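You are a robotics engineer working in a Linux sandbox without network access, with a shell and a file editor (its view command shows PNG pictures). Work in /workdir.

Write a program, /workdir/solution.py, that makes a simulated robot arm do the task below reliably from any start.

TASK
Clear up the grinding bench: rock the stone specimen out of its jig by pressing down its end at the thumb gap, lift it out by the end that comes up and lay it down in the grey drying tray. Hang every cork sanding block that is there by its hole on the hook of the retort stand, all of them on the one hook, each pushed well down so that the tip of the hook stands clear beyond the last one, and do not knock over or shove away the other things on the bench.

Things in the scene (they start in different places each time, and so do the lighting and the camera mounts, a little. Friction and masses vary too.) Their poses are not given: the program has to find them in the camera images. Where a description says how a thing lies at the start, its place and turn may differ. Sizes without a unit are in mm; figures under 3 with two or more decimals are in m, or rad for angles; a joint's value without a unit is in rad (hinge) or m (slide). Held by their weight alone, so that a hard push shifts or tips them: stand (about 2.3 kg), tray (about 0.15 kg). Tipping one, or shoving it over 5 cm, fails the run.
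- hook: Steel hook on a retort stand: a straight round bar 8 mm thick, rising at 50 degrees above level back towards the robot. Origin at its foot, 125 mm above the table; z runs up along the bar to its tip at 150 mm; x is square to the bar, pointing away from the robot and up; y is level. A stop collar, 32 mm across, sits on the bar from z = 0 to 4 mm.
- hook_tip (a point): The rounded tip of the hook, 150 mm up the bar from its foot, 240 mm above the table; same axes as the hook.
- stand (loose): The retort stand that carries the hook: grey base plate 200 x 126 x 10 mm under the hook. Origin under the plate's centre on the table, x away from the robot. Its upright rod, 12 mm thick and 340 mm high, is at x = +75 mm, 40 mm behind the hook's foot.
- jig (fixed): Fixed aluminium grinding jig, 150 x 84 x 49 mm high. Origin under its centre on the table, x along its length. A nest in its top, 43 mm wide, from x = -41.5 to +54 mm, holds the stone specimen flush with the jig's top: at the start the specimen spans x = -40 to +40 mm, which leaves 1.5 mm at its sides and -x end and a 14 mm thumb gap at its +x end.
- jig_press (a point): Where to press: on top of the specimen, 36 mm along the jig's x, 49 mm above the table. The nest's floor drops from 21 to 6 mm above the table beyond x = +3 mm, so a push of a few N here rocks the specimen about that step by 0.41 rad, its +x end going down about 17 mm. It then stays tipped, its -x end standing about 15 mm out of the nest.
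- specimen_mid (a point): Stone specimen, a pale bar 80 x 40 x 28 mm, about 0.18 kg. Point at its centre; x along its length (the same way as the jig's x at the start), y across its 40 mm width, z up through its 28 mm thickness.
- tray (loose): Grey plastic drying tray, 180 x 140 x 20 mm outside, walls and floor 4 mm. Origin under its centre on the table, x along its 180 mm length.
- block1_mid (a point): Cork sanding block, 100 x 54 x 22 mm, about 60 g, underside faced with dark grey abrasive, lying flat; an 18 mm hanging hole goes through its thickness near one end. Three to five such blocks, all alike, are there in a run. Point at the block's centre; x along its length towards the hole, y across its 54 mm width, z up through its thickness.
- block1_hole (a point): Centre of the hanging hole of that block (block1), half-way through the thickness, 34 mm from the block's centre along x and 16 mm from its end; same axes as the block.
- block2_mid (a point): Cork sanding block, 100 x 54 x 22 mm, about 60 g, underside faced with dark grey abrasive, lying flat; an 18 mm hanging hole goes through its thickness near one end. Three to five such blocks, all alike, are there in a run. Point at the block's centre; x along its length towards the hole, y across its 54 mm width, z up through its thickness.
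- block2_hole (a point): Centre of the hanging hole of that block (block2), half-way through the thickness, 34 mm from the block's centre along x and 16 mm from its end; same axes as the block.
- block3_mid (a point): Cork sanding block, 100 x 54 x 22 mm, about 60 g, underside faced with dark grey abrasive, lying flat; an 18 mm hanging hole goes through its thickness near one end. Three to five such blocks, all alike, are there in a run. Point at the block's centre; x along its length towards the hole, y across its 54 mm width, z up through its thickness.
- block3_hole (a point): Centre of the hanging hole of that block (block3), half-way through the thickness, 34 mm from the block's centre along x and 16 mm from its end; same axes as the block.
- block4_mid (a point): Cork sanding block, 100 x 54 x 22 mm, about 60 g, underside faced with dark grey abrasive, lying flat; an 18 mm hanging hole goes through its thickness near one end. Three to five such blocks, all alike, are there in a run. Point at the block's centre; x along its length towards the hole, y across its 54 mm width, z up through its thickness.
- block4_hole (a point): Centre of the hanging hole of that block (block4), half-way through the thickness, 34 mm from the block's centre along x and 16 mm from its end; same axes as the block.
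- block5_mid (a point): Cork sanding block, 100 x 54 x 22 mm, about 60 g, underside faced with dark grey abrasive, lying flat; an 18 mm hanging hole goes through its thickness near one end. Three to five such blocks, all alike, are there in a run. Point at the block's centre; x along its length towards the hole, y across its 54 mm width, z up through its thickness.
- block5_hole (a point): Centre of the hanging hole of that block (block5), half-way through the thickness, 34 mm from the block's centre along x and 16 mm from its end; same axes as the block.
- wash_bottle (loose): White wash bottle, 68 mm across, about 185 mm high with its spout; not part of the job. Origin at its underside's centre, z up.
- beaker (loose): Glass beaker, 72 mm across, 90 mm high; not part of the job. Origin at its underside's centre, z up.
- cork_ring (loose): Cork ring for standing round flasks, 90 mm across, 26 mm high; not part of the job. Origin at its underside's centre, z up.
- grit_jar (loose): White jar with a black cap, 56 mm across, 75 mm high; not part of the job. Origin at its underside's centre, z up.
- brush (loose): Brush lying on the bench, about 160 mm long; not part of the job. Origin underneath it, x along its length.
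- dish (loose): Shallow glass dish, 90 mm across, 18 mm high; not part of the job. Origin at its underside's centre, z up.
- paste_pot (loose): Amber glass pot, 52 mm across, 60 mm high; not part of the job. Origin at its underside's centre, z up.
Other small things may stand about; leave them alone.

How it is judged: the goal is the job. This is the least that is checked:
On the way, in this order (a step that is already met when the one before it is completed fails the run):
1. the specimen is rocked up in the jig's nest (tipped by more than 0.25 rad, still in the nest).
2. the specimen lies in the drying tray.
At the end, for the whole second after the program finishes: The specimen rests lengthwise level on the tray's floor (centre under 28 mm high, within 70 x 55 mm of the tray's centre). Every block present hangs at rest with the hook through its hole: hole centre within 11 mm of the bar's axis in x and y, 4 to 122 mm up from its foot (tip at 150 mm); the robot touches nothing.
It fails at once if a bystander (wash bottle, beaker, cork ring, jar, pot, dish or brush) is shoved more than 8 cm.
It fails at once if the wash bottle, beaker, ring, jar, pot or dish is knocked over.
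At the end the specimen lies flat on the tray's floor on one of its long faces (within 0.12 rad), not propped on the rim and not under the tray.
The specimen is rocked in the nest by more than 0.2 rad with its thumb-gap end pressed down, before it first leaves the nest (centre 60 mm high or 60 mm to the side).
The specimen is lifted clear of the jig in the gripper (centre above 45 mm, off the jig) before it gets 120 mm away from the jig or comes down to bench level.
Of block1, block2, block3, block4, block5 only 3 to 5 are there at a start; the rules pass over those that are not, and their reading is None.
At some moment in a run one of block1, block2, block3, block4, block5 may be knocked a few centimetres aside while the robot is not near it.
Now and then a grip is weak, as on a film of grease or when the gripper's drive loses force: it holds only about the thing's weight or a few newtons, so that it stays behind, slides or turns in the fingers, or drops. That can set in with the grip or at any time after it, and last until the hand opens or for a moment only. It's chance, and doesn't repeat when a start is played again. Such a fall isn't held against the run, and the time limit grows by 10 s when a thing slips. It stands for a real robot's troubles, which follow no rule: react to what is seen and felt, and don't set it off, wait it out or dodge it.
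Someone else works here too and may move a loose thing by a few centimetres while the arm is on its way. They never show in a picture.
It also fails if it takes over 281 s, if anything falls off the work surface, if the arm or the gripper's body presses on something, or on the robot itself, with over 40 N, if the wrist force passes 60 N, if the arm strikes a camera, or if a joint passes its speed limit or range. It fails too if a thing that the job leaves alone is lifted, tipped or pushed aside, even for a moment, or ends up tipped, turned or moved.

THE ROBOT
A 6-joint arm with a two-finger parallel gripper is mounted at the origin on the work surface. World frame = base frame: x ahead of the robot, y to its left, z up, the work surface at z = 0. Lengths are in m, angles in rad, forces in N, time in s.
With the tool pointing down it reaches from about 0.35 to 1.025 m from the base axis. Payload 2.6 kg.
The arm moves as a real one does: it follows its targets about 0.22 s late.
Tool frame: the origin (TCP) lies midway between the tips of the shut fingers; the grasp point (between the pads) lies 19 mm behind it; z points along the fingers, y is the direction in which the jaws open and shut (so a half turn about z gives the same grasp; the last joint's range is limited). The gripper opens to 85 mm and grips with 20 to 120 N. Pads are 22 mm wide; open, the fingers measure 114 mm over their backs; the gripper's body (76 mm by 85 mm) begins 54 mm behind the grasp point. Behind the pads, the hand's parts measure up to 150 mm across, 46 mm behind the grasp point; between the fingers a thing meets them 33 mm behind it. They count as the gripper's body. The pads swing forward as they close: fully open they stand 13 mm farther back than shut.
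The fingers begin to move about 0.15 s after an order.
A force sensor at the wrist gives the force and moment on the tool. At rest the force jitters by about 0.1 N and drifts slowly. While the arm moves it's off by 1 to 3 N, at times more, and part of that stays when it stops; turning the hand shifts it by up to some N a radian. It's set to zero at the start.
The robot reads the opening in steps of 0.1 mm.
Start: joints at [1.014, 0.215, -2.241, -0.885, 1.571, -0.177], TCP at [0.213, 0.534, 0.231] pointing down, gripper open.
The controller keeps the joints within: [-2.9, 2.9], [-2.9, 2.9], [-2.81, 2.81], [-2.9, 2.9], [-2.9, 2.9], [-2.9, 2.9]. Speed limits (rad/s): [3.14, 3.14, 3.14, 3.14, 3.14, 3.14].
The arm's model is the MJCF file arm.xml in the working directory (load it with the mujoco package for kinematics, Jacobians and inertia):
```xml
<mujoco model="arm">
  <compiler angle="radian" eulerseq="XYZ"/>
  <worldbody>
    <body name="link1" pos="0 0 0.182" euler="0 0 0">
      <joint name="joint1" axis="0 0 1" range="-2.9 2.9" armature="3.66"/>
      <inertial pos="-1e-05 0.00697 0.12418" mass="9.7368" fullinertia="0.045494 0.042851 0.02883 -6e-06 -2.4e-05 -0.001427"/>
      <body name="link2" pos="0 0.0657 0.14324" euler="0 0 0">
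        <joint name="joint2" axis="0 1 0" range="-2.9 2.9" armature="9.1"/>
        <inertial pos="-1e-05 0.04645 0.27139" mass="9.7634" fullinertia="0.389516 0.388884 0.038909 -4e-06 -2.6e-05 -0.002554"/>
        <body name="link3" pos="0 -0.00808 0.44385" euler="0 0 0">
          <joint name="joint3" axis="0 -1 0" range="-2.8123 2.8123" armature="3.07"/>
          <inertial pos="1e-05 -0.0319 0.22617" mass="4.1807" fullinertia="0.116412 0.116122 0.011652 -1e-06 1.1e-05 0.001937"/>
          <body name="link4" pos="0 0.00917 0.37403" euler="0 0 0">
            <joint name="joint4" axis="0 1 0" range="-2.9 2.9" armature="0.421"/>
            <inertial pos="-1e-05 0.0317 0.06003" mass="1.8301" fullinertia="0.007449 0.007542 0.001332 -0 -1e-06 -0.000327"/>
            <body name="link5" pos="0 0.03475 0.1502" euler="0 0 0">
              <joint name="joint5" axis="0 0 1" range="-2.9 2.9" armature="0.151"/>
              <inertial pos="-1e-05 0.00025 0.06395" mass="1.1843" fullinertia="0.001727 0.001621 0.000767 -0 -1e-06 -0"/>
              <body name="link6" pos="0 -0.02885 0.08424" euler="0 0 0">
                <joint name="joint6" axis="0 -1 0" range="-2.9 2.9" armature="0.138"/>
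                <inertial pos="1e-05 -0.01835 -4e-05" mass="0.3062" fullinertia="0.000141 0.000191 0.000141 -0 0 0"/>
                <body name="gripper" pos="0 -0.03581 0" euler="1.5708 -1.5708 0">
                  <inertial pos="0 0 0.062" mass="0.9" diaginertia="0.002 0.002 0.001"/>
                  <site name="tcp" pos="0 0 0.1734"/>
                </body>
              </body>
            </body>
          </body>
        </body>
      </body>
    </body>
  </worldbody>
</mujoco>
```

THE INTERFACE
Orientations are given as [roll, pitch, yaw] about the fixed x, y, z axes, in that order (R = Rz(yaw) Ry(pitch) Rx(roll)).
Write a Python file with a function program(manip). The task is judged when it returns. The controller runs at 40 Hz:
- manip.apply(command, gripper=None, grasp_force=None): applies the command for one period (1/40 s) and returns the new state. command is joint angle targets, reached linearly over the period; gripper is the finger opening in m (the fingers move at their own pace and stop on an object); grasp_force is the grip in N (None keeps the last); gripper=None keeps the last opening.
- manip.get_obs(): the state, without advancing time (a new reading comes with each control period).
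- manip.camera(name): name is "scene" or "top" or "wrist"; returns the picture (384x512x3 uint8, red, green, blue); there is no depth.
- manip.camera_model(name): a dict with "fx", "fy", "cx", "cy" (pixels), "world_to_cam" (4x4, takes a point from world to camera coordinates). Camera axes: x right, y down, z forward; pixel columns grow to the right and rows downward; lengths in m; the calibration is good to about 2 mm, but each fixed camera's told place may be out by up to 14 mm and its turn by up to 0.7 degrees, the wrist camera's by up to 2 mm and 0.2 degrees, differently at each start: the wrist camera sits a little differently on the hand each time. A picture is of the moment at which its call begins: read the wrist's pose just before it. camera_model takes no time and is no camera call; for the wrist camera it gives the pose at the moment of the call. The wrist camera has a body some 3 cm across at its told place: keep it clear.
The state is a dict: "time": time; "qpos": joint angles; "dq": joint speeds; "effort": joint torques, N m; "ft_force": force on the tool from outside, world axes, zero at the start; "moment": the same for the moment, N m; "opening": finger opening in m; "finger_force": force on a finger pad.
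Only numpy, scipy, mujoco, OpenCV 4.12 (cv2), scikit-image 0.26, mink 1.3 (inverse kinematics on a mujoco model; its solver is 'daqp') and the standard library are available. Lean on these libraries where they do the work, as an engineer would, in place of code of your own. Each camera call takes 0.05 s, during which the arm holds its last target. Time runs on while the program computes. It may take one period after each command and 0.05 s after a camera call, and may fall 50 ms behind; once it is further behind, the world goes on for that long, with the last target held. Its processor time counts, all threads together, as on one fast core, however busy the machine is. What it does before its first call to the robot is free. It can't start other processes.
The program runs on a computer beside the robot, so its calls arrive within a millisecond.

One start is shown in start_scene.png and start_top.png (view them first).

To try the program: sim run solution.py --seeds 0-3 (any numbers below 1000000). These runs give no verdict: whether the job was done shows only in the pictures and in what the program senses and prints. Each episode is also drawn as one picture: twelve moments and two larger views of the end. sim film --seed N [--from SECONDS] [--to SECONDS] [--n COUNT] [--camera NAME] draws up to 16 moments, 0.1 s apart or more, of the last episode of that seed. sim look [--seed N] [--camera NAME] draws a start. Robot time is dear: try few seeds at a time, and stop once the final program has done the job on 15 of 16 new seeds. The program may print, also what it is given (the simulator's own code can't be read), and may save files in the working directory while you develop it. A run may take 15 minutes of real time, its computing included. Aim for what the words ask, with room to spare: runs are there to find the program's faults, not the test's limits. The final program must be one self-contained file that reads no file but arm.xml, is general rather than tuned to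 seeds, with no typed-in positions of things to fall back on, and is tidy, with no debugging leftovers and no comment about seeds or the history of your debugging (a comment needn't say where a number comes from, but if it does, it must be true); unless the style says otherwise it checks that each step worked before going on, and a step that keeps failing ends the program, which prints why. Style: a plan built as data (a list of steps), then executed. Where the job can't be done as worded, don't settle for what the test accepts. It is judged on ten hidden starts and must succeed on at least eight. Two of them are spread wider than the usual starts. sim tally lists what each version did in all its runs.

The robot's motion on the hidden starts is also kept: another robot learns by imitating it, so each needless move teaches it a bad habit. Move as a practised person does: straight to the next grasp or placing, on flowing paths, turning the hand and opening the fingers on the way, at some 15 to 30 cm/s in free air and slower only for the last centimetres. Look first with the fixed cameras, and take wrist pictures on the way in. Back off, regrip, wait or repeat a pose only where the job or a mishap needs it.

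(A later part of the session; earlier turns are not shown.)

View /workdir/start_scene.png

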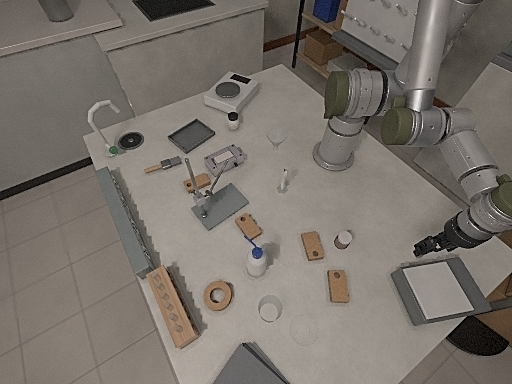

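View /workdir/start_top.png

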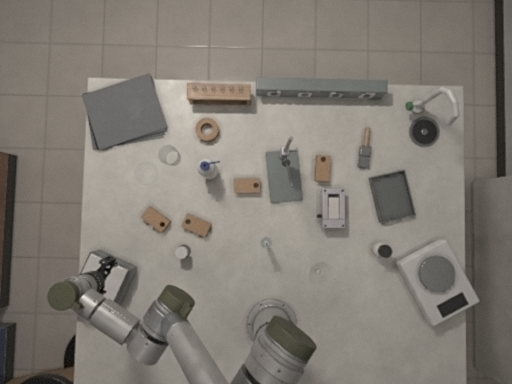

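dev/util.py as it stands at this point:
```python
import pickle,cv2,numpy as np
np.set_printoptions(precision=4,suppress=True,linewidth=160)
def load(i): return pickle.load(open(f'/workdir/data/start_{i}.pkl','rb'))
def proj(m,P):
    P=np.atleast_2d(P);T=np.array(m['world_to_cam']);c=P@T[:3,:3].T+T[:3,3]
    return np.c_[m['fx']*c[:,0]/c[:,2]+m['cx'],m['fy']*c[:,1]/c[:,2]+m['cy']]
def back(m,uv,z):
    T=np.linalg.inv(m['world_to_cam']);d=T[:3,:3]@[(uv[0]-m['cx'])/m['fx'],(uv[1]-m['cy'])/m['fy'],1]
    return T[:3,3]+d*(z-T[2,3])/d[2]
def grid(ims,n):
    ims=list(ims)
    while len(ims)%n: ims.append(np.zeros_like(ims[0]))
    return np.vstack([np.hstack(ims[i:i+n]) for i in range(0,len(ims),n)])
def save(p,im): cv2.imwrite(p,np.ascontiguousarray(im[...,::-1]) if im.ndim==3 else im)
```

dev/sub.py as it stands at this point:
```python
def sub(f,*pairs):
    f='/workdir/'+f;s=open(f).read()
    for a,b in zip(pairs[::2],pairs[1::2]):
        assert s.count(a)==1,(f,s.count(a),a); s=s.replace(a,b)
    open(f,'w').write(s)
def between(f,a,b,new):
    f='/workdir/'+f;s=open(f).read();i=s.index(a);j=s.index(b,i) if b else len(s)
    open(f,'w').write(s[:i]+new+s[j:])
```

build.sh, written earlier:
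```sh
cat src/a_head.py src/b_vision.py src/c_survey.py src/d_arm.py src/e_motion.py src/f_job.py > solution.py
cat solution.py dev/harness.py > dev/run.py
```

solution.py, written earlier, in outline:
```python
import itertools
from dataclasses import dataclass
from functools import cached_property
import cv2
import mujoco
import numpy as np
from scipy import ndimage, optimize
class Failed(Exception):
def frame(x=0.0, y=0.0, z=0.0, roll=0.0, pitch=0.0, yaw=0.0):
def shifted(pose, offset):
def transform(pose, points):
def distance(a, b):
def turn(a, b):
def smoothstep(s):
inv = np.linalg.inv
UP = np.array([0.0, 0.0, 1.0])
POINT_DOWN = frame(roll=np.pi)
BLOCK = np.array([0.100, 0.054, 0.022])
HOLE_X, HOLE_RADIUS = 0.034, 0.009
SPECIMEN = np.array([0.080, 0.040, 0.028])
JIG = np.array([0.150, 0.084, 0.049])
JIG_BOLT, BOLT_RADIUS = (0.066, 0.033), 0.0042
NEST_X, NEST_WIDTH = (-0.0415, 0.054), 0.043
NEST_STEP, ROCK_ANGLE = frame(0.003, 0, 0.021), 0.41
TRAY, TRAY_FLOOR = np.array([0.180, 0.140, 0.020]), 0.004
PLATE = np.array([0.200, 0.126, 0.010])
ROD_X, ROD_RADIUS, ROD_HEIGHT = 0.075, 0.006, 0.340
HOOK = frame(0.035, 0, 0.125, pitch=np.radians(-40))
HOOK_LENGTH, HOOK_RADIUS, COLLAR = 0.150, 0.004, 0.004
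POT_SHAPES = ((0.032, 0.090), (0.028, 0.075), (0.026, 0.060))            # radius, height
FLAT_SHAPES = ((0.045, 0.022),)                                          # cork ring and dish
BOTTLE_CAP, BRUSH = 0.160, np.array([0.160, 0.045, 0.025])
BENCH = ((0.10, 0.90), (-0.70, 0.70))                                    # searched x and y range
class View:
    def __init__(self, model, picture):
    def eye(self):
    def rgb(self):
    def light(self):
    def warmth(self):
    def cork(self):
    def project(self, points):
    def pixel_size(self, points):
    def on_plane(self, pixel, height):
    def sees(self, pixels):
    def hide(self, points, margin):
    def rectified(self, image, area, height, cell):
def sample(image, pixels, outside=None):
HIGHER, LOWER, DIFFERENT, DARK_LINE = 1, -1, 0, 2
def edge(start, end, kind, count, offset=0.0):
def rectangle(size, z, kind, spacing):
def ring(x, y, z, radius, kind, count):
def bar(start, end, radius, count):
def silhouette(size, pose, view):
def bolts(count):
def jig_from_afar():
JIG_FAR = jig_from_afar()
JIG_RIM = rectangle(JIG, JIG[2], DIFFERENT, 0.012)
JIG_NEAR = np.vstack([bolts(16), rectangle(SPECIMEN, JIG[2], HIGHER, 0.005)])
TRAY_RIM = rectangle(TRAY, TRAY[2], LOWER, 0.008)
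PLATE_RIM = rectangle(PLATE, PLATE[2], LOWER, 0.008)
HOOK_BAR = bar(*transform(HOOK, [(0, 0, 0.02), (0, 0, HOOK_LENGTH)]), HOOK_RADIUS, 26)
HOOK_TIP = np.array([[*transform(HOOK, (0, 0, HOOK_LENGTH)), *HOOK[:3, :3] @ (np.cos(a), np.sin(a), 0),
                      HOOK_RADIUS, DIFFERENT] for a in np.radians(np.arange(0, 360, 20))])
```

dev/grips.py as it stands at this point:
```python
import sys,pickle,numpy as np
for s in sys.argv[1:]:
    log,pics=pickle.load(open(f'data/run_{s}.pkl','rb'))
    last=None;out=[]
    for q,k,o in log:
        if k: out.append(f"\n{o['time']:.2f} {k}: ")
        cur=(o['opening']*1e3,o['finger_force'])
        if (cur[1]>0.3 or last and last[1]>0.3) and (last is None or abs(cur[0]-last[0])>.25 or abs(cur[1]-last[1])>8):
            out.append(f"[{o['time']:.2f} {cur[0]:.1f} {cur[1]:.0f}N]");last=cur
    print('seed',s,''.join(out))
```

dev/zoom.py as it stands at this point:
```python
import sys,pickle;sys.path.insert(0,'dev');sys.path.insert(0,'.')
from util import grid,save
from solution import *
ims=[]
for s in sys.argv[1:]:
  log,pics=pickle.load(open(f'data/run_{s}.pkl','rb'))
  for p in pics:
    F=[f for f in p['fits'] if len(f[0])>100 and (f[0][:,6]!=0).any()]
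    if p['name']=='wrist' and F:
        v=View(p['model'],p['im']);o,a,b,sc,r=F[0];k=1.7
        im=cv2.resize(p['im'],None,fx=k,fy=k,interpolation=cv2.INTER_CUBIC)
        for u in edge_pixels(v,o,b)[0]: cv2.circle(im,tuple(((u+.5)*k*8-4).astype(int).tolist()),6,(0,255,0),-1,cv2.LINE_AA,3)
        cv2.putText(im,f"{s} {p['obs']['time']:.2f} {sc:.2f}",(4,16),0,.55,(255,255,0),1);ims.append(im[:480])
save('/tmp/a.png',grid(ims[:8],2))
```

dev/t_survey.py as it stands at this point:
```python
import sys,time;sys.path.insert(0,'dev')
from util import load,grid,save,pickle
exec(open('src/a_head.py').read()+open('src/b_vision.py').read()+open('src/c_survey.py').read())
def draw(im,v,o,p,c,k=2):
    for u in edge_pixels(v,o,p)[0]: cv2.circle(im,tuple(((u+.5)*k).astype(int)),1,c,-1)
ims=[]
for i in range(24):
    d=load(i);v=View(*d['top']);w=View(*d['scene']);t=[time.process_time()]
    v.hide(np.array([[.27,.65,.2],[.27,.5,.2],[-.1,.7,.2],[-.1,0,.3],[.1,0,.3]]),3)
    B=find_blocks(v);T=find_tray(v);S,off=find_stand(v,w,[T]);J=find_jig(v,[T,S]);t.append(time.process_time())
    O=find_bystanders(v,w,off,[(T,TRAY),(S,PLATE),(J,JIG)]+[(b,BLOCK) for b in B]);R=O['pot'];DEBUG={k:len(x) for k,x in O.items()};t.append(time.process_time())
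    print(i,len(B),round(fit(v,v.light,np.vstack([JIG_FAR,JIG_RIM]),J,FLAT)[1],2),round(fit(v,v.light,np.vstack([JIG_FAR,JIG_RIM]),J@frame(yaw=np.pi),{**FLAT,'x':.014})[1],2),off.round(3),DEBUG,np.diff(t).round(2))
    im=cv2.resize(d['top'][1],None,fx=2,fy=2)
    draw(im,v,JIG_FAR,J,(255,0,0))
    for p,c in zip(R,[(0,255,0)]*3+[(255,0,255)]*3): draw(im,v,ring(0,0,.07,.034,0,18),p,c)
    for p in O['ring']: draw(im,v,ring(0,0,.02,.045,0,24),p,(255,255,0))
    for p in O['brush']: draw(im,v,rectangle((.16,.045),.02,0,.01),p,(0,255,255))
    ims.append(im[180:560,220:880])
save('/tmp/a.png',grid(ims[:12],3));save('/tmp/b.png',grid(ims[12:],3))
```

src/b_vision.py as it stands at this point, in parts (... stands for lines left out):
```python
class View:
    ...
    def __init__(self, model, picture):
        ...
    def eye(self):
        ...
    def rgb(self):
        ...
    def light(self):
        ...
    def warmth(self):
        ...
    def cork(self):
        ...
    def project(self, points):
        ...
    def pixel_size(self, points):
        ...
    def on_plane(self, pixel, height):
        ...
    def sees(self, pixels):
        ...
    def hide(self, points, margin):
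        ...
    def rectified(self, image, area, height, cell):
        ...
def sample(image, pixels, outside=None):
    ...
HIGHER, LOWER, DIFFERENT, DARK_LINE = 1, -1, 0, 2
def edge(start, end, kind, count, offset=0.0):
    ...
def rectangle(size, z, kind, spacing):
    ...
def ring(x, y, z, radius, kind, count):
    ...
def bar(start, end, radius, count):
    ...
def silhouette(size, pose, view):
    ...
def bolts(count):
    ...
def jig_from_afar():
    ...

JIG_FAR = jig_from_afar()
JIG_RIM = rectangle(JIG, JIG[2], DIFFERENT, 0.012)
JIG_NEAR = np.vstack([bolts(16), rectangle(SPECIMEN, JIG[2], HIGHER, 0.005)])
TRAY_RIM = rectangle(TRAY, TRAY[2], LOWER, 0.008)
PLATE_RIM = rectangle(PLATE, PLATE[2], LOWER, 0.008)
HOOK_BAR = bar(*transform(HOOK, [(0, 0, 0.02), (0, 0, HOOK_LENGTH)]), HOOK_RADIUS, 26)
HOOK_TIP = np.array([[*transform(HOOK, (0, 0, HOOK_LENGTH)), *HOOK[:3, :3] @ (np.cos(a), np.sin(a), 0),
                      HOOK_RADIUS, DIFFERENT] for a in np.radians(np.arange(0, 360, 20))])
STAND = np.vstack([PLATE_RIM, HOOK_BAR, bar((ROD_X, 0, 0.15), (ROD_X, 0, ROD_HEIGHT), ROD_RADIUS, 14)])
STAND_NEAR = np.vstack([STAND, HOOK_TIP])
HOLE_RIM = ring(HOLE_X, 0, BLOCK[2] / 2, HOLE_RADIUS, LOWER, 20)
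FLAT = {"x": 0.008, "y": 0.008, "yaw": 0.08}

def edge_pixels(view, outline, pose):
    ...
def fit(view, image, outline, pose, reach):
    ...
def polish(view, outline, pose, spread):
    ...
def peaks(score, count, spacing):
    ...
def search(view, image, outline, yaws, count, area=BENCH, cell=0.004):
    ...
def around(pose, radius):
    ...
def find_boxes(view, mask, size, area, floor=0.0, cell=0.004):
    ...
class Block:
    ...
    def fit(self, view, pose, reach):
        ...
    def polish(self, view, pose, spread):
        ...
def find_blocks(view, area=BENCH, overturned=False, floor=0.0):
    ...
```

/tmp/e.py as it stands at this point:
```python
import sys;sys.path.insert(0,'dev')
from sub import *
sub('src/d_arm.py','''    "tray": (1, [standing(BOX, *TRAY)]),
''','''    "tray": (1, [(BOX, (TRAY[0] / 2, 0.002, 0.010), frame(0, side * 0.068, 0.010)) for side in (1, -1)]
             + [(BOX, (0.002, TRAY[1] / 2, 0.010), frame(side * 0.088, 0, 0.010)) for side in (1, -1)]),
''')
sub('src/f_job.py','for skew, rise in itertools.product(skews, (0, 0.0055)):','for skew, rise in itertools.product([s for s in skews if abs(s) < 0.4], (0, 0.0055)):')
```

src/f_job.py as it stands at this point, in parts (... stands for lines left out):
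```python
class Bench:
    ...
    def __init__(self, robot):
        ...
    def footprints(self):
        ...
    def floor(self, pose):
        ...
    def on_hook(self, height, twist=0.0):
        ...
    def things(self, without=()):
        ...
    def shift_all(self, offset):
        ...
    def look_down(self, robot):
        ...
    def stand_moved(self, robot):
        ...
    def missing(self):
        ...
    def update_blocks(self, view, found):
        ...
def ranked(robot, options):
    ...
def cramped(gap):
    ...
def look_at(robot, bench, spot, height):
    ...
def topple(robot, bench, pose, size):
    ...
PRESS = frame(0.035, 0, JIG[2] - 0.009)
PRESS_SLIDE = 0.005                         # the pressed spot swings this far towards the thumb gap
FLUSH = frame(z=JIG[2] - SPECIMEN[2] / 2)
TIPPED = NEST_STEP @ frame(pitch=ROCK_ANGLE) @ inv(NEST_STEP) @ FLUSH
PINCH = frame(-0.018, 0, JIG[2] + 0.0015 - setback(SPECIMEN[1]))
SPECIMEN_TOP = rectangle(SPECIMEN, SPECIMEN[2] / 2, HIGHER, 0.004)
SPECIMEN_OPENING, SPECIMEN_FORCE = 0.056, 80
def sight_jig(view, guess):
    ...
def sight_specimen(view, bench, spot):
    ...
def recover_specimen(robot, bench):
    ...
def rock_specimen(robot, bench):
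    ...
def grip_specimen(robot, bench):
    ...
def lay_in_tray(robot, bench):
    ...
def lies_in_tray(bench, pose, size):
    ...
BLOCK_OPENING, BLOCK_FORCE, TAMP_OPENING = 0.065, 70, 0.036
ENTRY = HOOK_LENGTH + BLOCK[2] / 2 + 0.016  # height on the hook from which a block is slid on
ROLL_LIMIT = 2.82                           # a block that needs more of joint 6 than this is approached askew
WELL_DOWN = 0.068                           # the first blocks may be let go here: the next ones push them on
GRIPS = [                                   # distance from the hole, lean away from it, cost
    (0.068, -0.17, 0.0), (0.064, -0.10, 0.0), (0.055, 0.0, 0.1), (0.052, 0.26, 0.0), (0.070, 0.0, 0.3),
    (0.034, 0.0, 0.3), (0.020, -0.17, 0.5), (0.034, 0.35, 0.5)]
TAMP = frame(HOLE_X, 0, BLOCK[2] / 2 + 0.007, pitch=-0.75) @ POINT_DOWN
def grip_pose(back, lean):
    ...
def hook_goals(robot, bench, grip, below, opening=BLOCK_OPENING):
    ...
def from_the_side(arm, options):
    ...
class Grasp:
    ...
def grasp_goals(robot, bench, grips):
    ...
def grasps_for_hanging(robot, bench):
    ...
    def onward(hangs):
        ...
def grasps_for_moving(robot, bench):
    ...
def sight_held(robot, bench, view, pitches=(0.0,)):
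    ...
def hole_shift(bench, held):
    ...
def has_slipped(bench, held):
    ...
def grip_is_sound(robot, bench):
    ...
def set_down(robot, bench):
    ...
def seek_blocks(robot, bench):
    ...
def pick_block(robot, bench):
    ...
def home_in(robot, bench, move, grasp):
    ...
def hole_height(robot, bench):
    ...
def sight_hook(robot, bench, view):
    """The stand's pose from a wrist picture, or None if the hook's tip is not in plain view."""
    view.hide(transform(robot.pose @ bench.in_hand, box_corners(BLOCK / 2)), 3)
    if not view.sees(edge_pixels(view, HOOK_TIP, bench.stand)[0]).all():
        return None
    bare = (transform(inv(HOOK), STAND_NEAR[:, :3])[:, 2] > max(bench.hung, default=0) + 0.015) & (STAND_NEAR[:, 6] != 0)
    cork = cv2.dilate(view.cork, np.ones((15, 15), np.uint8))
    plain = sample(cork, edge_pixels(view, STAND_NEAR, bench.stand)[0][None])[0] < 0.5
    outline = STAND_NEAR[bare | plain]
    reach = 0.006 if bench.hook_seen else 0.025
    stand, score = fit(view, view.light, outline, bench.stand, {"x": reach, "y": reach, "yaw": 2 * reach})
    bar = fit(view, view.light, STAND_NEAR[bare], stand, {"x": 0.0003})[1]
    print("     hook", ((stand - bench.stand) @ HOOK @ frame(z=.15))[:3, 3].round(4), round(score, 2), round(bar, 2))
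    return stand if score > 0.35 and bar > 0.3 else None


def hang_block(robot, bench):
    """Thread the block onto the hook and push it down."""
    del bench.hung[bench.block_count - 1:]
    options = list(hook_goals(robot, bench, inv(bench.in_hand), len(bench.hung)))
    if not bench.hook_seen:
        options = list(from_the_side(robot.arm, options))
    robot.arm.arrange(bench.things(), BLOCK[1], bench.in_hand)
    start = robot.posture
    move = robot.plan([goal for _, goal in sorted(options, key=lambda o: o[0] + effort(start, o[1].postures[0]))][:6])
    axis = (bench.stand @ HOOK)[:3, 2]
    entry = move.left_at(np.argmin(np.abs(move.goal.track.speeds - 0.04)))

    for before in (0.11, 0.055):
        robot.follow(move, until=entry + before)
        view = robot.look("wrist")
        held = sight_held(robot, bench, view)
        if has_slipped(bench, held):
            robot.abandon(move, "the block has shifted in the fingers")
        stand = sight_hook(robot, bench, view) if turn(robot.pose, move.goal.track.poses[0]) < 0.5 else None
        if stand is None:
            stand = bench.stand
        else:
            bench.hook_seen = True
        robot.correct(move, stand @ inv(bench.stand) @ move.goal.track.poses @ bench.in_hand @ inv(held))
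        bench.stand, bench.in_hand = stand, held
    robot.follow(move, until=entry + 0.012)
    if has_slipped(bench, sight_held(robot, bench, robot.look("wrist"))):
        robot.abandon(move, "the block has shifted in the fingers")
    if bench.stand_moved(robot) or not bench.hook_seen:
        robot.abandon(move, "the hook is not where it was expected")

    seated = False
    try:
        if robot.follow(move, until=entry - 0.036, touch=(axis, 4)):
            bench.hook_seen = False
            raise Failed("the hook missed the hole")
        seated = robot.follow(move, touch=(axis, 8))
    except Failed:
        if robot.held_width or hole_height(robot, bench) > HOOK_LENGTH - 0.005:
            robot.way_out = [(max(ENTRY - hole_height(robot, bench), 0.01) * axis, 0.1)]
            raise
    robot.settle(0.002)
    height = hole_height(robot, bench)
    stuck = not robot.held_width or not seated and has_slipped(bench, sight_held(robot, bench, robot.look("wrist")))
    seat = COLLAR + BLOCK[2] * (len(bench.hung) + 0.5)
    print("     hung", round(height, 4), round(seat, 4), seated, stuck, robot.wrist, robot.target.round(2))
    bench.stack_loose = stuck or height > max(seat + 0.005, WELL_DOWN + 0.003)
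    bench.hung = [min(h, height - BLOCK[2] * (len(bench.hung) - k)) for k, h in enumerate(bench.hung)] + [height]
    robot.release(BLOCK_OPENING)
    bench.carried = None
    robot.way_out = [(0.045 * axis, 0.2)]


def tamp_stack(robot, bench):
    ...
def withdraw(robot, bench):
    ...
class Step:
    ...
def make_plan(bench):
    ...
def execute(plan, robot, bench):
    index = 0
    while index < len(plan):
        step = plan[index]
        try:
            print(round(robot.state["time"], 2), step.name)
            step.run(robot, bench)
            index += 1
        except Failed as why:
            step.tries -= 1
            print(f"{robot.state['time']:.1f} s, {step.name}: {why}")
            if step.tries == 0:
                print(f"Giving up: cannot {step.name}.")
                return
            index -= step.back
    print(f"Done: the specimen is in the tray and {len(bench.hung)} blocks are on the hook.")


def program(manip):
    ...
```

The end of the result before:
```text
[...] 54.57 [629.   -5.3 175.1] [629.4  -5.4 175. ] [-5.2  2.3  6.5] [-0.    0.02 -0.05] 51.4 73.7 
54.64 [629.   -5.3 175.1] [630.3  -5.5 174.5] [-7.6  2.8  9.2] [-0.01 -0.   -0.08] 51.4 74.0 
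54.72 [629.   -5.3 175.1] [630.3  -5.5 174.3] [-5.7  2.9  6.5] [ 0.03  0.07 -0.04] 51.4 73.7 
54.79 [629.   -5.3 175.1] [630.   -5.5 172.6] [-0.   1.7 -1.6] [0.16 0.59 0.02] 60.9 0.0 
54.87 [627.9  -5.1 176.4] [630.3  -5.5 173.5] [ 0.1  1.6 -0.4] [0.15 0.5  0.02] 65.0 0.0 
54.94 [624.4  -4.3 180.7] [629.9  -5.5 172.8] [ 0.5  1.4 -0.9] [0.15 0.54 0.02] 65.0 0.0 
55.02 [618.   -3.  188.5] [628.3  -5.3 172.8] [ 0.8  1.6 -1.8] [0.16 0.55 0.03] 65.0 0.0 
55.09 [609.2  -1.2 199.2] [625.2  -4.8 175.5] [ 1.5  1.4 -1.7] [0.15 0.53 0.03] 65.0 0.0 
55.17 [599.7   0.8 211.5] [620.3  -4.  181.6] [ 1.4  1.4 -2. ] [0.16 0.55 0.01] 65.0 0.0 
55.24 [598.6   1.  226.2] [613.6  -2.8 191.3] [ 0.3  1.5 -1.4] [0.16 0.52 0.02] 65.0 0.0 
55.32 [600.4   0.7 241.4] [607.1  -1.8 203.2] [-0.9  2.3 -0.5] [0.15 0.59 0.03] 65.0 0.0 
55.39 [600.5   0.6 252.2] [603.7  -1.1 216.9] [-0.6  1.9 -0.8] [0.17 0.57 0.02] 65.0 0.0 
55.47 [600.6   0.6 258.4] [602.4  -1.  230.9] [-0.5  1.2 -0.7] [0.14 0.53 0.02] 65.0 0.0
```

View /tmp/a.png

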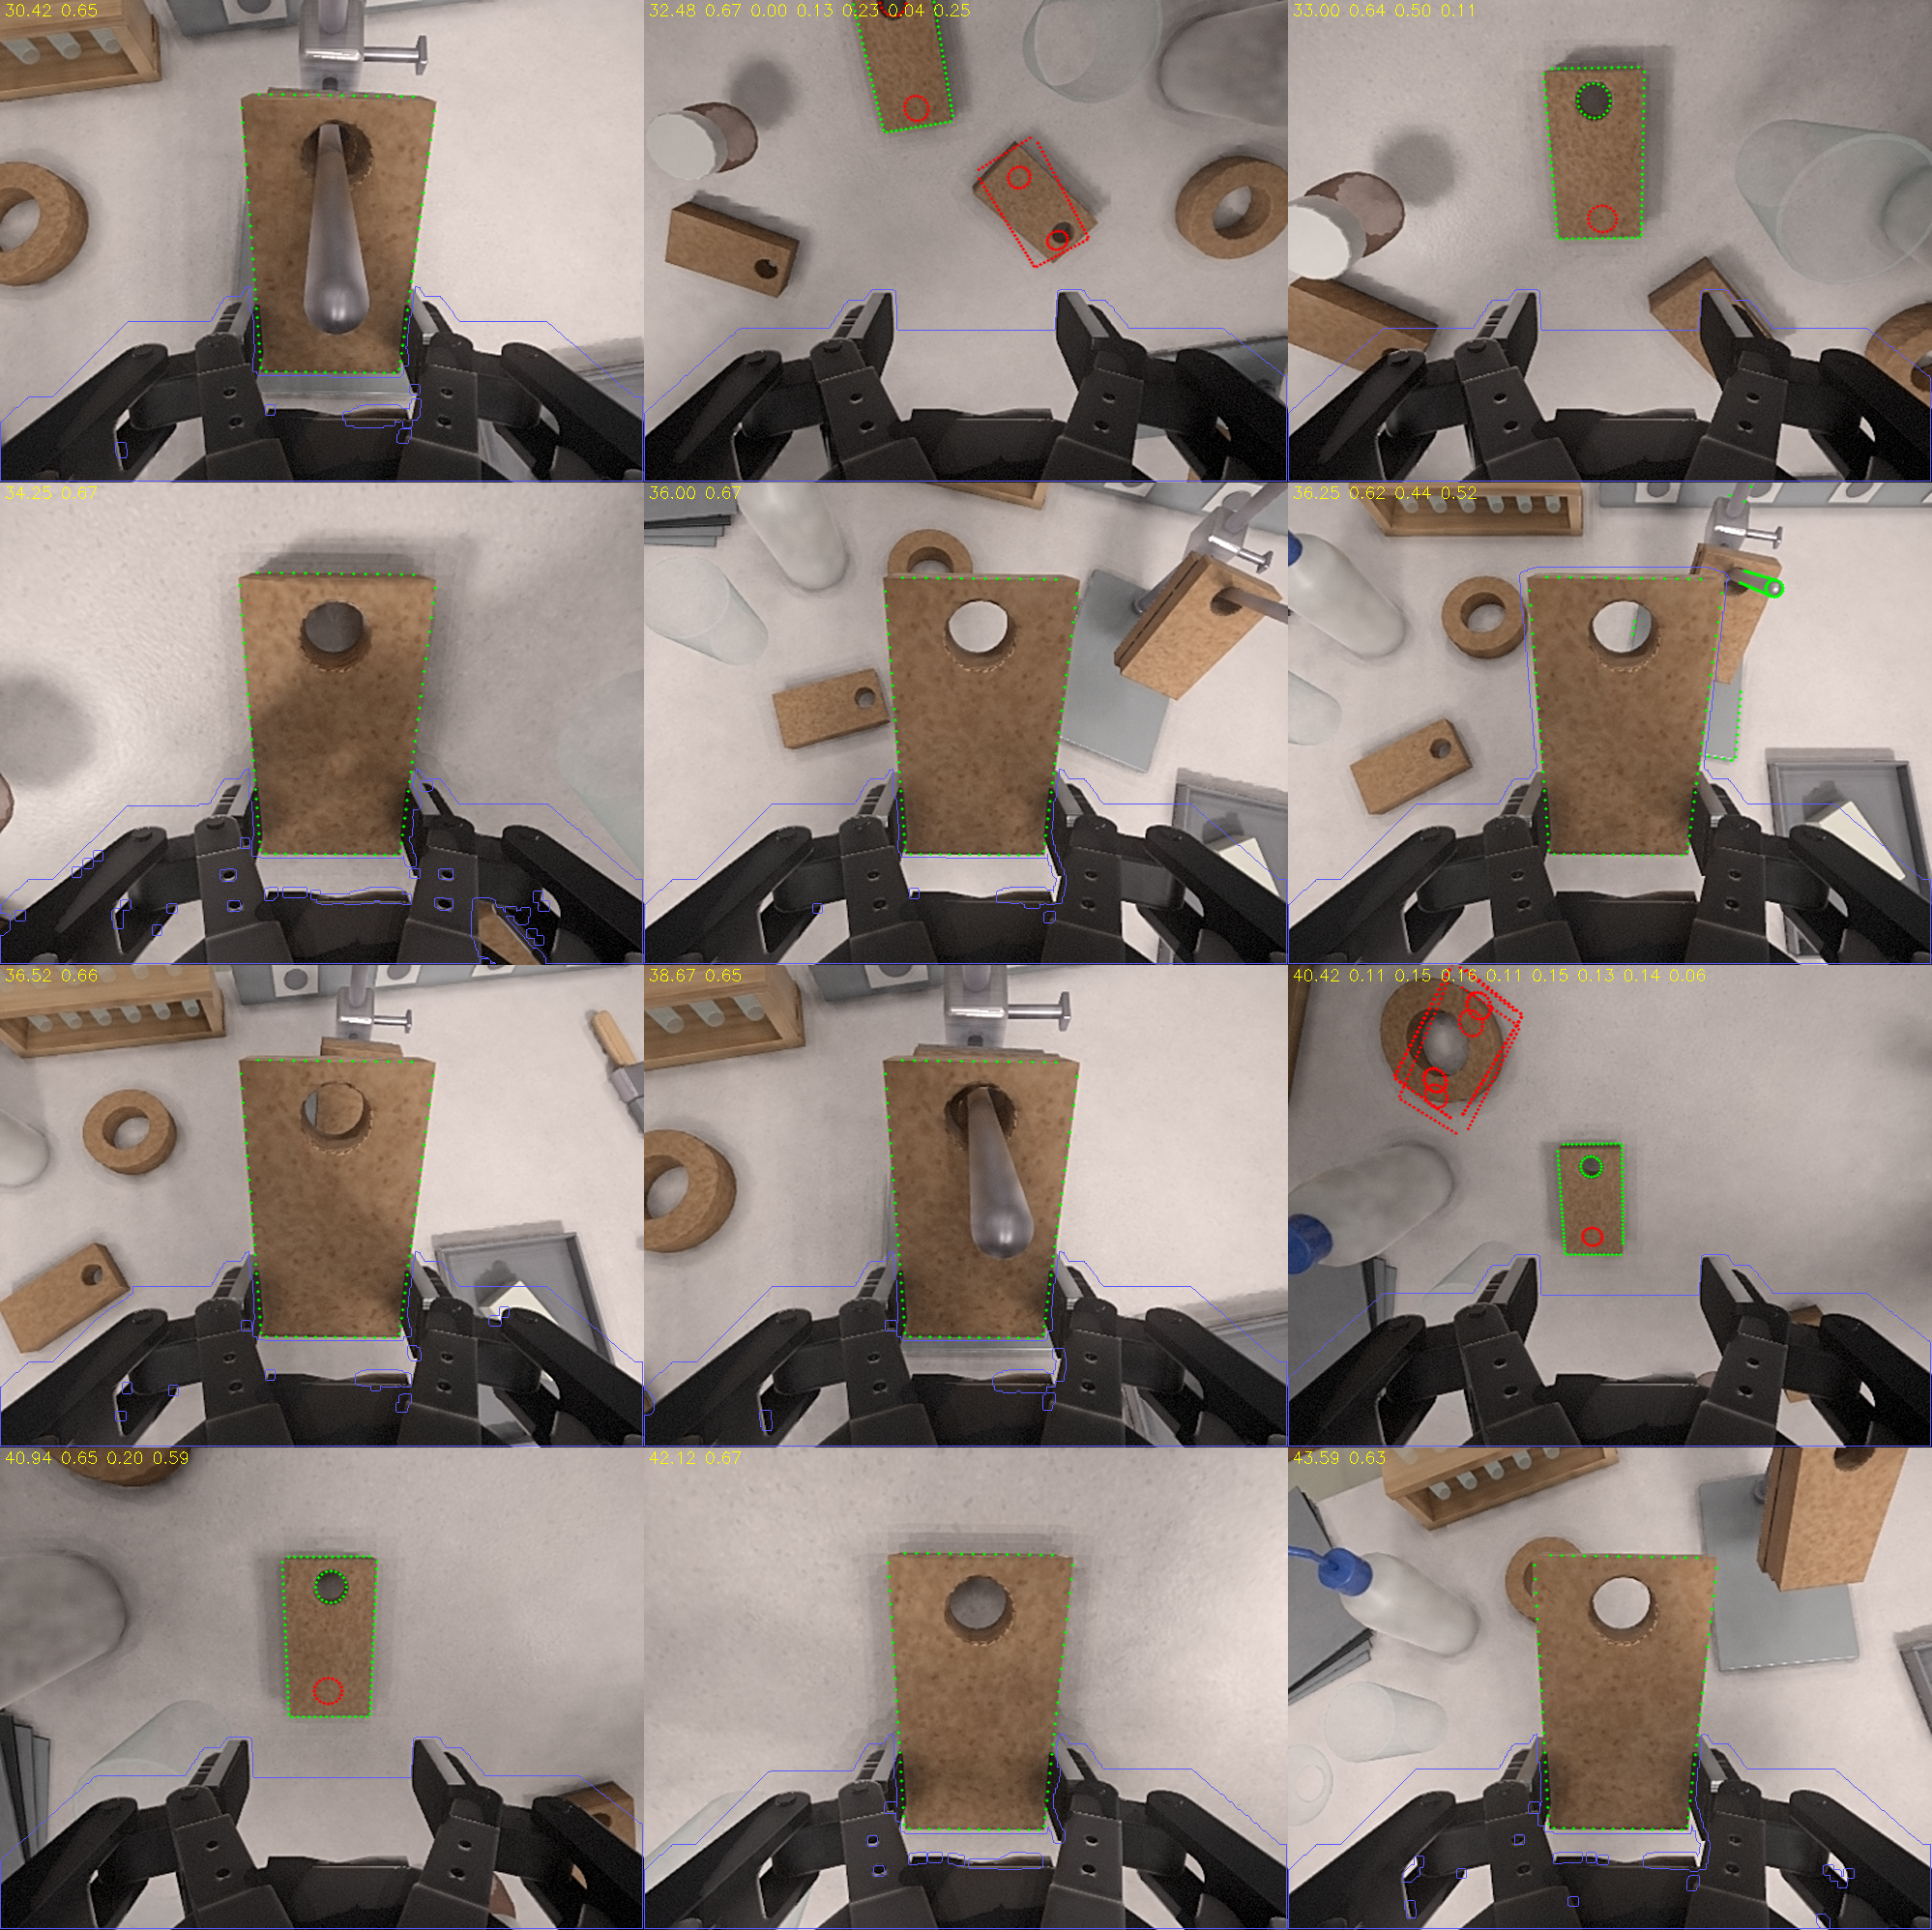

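```bash
cd /workdir && export OMP_NUM_THREADS=1 OPENBLAS_NUM_THREADS=1 && cat > dev/tip.py <<'E'
import sys,pickle;sys.path.insert(0,'dev');sys.path.insert(0,'.')
from util import grid,save
from solution import *
arm=Arm();ims=[]
for s in sys.argv[1:]:
    log,pics=pickle.load(open(f'data/run_{s}.pkl','rb'));stand=None
    for p in pics:
        if p['name']!='wrist': continue
        v=View(p['model'],p['im'])
        for o,a,b,sc,r in p['fits']:
            if set(r)=={'x'} and r['x']==0.0003 and sc>.3: stand=a
        if stand is None: continue
        loc=transform(inv(stand@HOOK),arm.pose(p['obs']['qpos'])[:3,3])
        if loc[2]<0.10 and np.hypot(*loc[:2])<0.08 and p['obs']['finger_force']>30:
            o=np.vstack([bar((0,0,loc[2]+0.03),(0,0,.15),.004,20),np.array([[0,0,.15,np.cos(a),np.sin(a),0,.004,0] for a in np.radians(np.arange(0,360,12))])])
            H=stand@HOOK
            a,sc=fit(v,v.light,o,H,{'x':.005,'y':.005,'z':.008})
            b=polish(v,o,a,{'x':.002,'y':.002,'z':.005,'roll':.01})
            print(s,round(p['obs']['time'],1),(inv(H)@a)[:3,3]*1e3,round(sc,2),transform(inv(H)@b,(0,0,.15))*1e3)
            im=cv2.resize(p['im'],None,fx=2,fy=2)
            for u in edge_pixels(v,o,b)[0]: cv2.circle(im,tuple(((u+.5)*2).astype(int).tolist()),1,(0,255,0),-1)
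            for u in edge_pixels(v,o,H)[0]: cv2.circle(im,tuple(((u+.5)*2).astype(int).tolist()),1,(255,0,0),-1)
            ims.append(im[:640,330:700])
save('/tmp/a.png',grid(ims[:15],5))
E
python dev/tip.py 1 4 2
```

View /tmp/a.png

```text
1 17.5 [-6.0012 -2.0337  6.272 ] 0.4 [ -7.3484  -2.359  154.7869]
1 24.5 [ 0.7388  0.0337 -2.584 ] 0.54 [  1.016    0.1359 147.9621]
1 32.5 [ 0.8287  0.0788 -5.274 ] 0.44 [  1.3554   0.2164 144.9412]
4 17.4 [ 0.645   1.3287 -2.042 ] 0.52 [  0.6388   1.3922 147.9443]
4 30.4 [ 0.4825  2.0462 -1.048 ] 0.49 [ -0.2137   2.0629 148.2194]
4 38.7 [ 2.0113 -0.9087 -5.856 ] 0.55 [  1.9109  -0.9448 143.3845]
2 20.4 [-6.5337  3.75   -8.744 ] 0.48 [ -6.5731   3.5412 140.687 ]
2 30.4 [-3.9875  5.75   -8.24  ] 0.54 [ -3.9034   5.7214 141.7805]
2 39.2 [ 2.3413 -0.75   -8.528 ] 0.51 [  2.4491  -0.8025 140.9375]
2 55.9 [ 2.0475  0.4212 -8.468 ] 0.51 [  1.7382   0.3171 139.5538]
```

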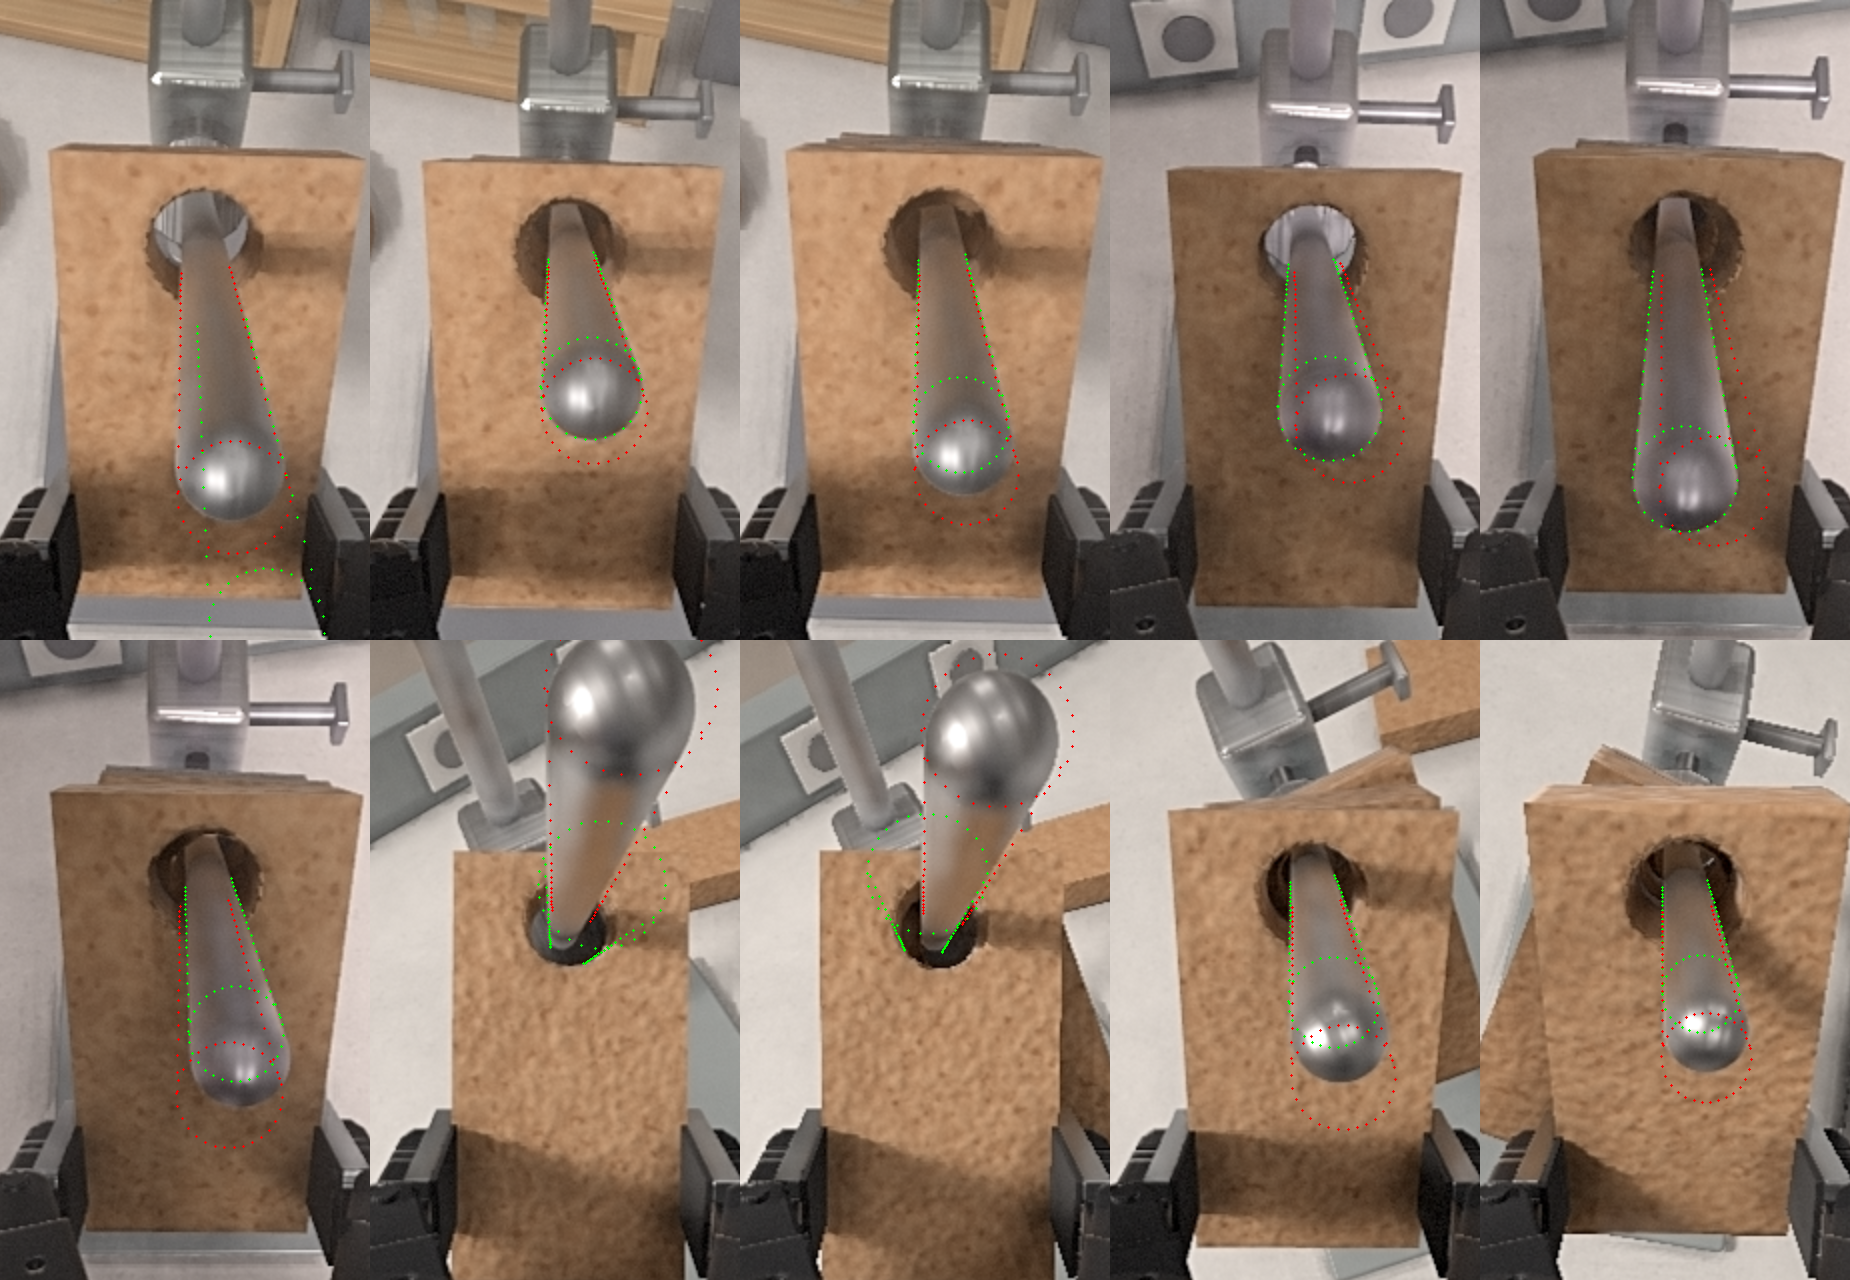

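```bash
cd /workdir && cat > /tmp/e.py <<'E'
import sys;sys.path.insert(0,'dev')
from sub import *
sub('src/b_vision.py','(0, 0, HOOK_LENGTH)), *HOOK','(0, 0, HOOK_LENGTH - HOOK_RADIUS)), *HOOK')
between('src/f_job.py','    for before in (0.11, 0.055):','    seated = False','''    sighting = not bench.hook_seen
    for before in (0.11, 0.055) if sighting else (0.09,):
        robot.follow(move, until=entry + before)
        view = robot.look("wrist")
        held = sight_held(robot, bench, view)
        if has_slipped(bench, held):
            robot.abandon(move, "the block has shifted in the fingers")
        stand = bench.stand
        if sighting and turn(robot.pose, move.goal.track.poses[0]) < 0.5:
            stand = sight_hook(robot, bench, view)
        robot.correct(move, stand @ inv(bench.stand) @ move.goal.track.poses @ bench.in_hand @ inv(held))
        bench.stand, bench.in_hand = stand, held
        if not sighting:
            robot.follow(move, until=entry + 0.055)
            if bench.stand_moved(robot):
                robot.abandon(move, "the stand has been moved")
    robot.follow(move, until=entry + 0.008)
    if has_slipped(bench, sight_held(robot, bench, robot.look("wrist"))):
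        robot.abandon(move, "the block has shifted in the fingers")
    if bench.stand_moved(robot) or not bench.hook_seen:
        robot.abandon(move, "the hook is not where it was expected")

''')
sub('src/f_job.py','''from a wrist picture, or None if the hook's tip is not in plain view."""''','''from a wrist picture; as it was if the hook's tip is not in plain view."""''',
'''bench.stand)[0]).all():
        return None''','''bench.stand)[0]).all():
        return bench.stand''',
'''    return stand if score > 0.35 and bar > 0.3 else None''','''    if score < 0.35 or bar < 0.3:
        return bench.stand
    bench.hook_seen = True
    return stand''',
'''            print(round(robot.state["time"], 2), step.name)
''','''            print("     ", round(robot.state["time"], 2), step.name)
''')
E
python /tmp/e.py; cat > dev/go.sh <<'E'
# usage: go.sh seed...   (full output in data/out_SEED.txt)
sh dev/build.sh
for s in "$@"; do sim run dev/run.py --seeds $s > data/out_$s.txt; grep -vE '^ +(held|scene|block|[0-9.]+ (pick|hang|rock|grip|lay|press|clear))|^1 run|printed:' data/out_$s.txt; for f in data/run_1?????????*.pkl; do [ -f $f ] && mv $f data/run_$s.pkl; done; done
E
sh dev/go.sh 3 7 17; sim tally | tail -3
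```

```text
seed 3: ran (70.65 s, 1.7 s of it while the program computed)
  peaks (forces smoothed over 0.04 s; joint_speed as a share of its limit): {'wrist_N': 23.33, 'joint_speed': 0.65}; upsets: ['tray was moved 25 mm at 3.0 s', 'block5 knocked at 42.5 s']
         laid 0.76 [0.004 0.004 0.018]
         gap 0.0274 False 1
         hook [ 0.0001 -0.0005 -0.    ] 0.6 0.66
         hung 0.0645 0.015 False False -1 [-0.53  0.84 -1.27  2.15 -1.85  2.63]
         gap 0.0348 False 1
         hung 0.035 0.037 True False -1 [-0.59  0.66 -1.64  1.56 -2.08  2.73]
         gap 0.0343 False 1
    36.6 s, hang block 3: the block has shifted in the fingers
         hung 0.0548 0.059 False False -1 [-0.56  0.75 -1.44  1.92 -1.95  2.66]
         gap 0.0089 False 1
         hung 0.0766 0.081 False False -1 [-0.63  0.57 -1.69  1.61 -2.11  2.7 ]
         gap 0.0344 True -1
    59.1 s, pick block 5: the block first had to be moved into the open
         gap 0.04 False 1
         hung 0.0987 0.103 False False -1 [-0.57  0.73 -1.39  2.08 -1.9   2.61]
    Done: the specimen is in the tray and 5 blocks are on the hook.
seed 3 drawn, picture: /workdir/pics/film_35_3.png
seed 7: ran (63.38 s, 2.17 s of it while the program computed)
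  peaks (forces smoothed over 0.04 s; joint_speed as a share of its limit): {'wrist_N': 22.91, 'joint_speed': 0.64}; upsets: ['block3 knocked at 31.2 s']
         laid 0.78 [-0.003 -0.005  0.018]
         gap 0.04 False 1
         hook [0.0052 0.0021 0.    ] 0.54 0.59
         hung 0.0644 0.015 False False 1 [-0.1   1.   -2.45 -2.41  1.51 -0.3 ]
         gap 0.04 False 1
         hung 0.0659 0.037 False False 1 [-0.07  1.06 -2.43 -2.52  1.55  0.18]
         gap 0.0334 False 1
    31.4 s, hang block 3: it slipped out of the fingers
         gap 0.0317 False 1
    37.8 s, hang block 3: the block has shifted in the fingers
         hung 0.0559 0.059 True False -1 [-0.14  0.75 -1.36  1.94 -1.56  2.71]
         gap 0.0378 False 1
         hung 0.0768 0.081 False False 1 [-0.07  1.04 -2.46 -2.53  1.55  0.19]
         gap 0.0094 False 1
         hung 0.0986 0.103 False False 1 [-0.07  0.93 -2.53 -2.42  1.57  0.23]
    Done: the specimen is in the tray and 5 blocks are on the hook.
seed 7 drawn, picture: /workdir/pics/film_36_7.png
seed 17: ran (48.54 s, 1.57 s of it while the program computed)
  peaks (forces smoothed over 0.04 s; joint_speed as a share of its limit): {'wrist_N': 14.17, 'joint_speed': 0.64}; upsets: ['block3 knocked at 41.4 s']
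         laid 0.76 [0.006 0.003 0.018]
         gap 0.04 False 1
         hook [-0.0012  0.0068 -0.    ] 0.44 0.51
         hung 0.0644 0.015 False False -1 [-0.17  0.6  -1.64  1.86 -1.57  2.65]
         gap 0.0241 False -1
         hung 0.0659 0.037 False False -1 [-0.09  0.65 -1.56  1.95 -1.63 -2.74]
         gap 0.0246 False -1
         hung 0.0683 0.059 False False -1 [-0.09  0.65 -1.57  1.95 -1.63 -2.76]
         gap 0.0135 False 1
         hung 0.0788 0.081 True False -1 [-0.29  0.36 -1.98  1.46 -1.83  2.61]
    Done: the specimen is in the tray and 4 blocks are on the hook.
seed 17 drawn, picture: /workdir/pics/film_37_17.png
version 9, dev/run.py: 2 runs, on seeds 1,4; peak wrist force 16 N, highest fall 13 mm, largest shift of a thing to be left alone 0 mm
version 10, dev/run.py: 3 runs, on seeds 3,7,17; peak wrist force 23 N, highest fall 16 mm, largest shift of a thing to be left alone 0 mm
The program as it stands hasn't run.
```

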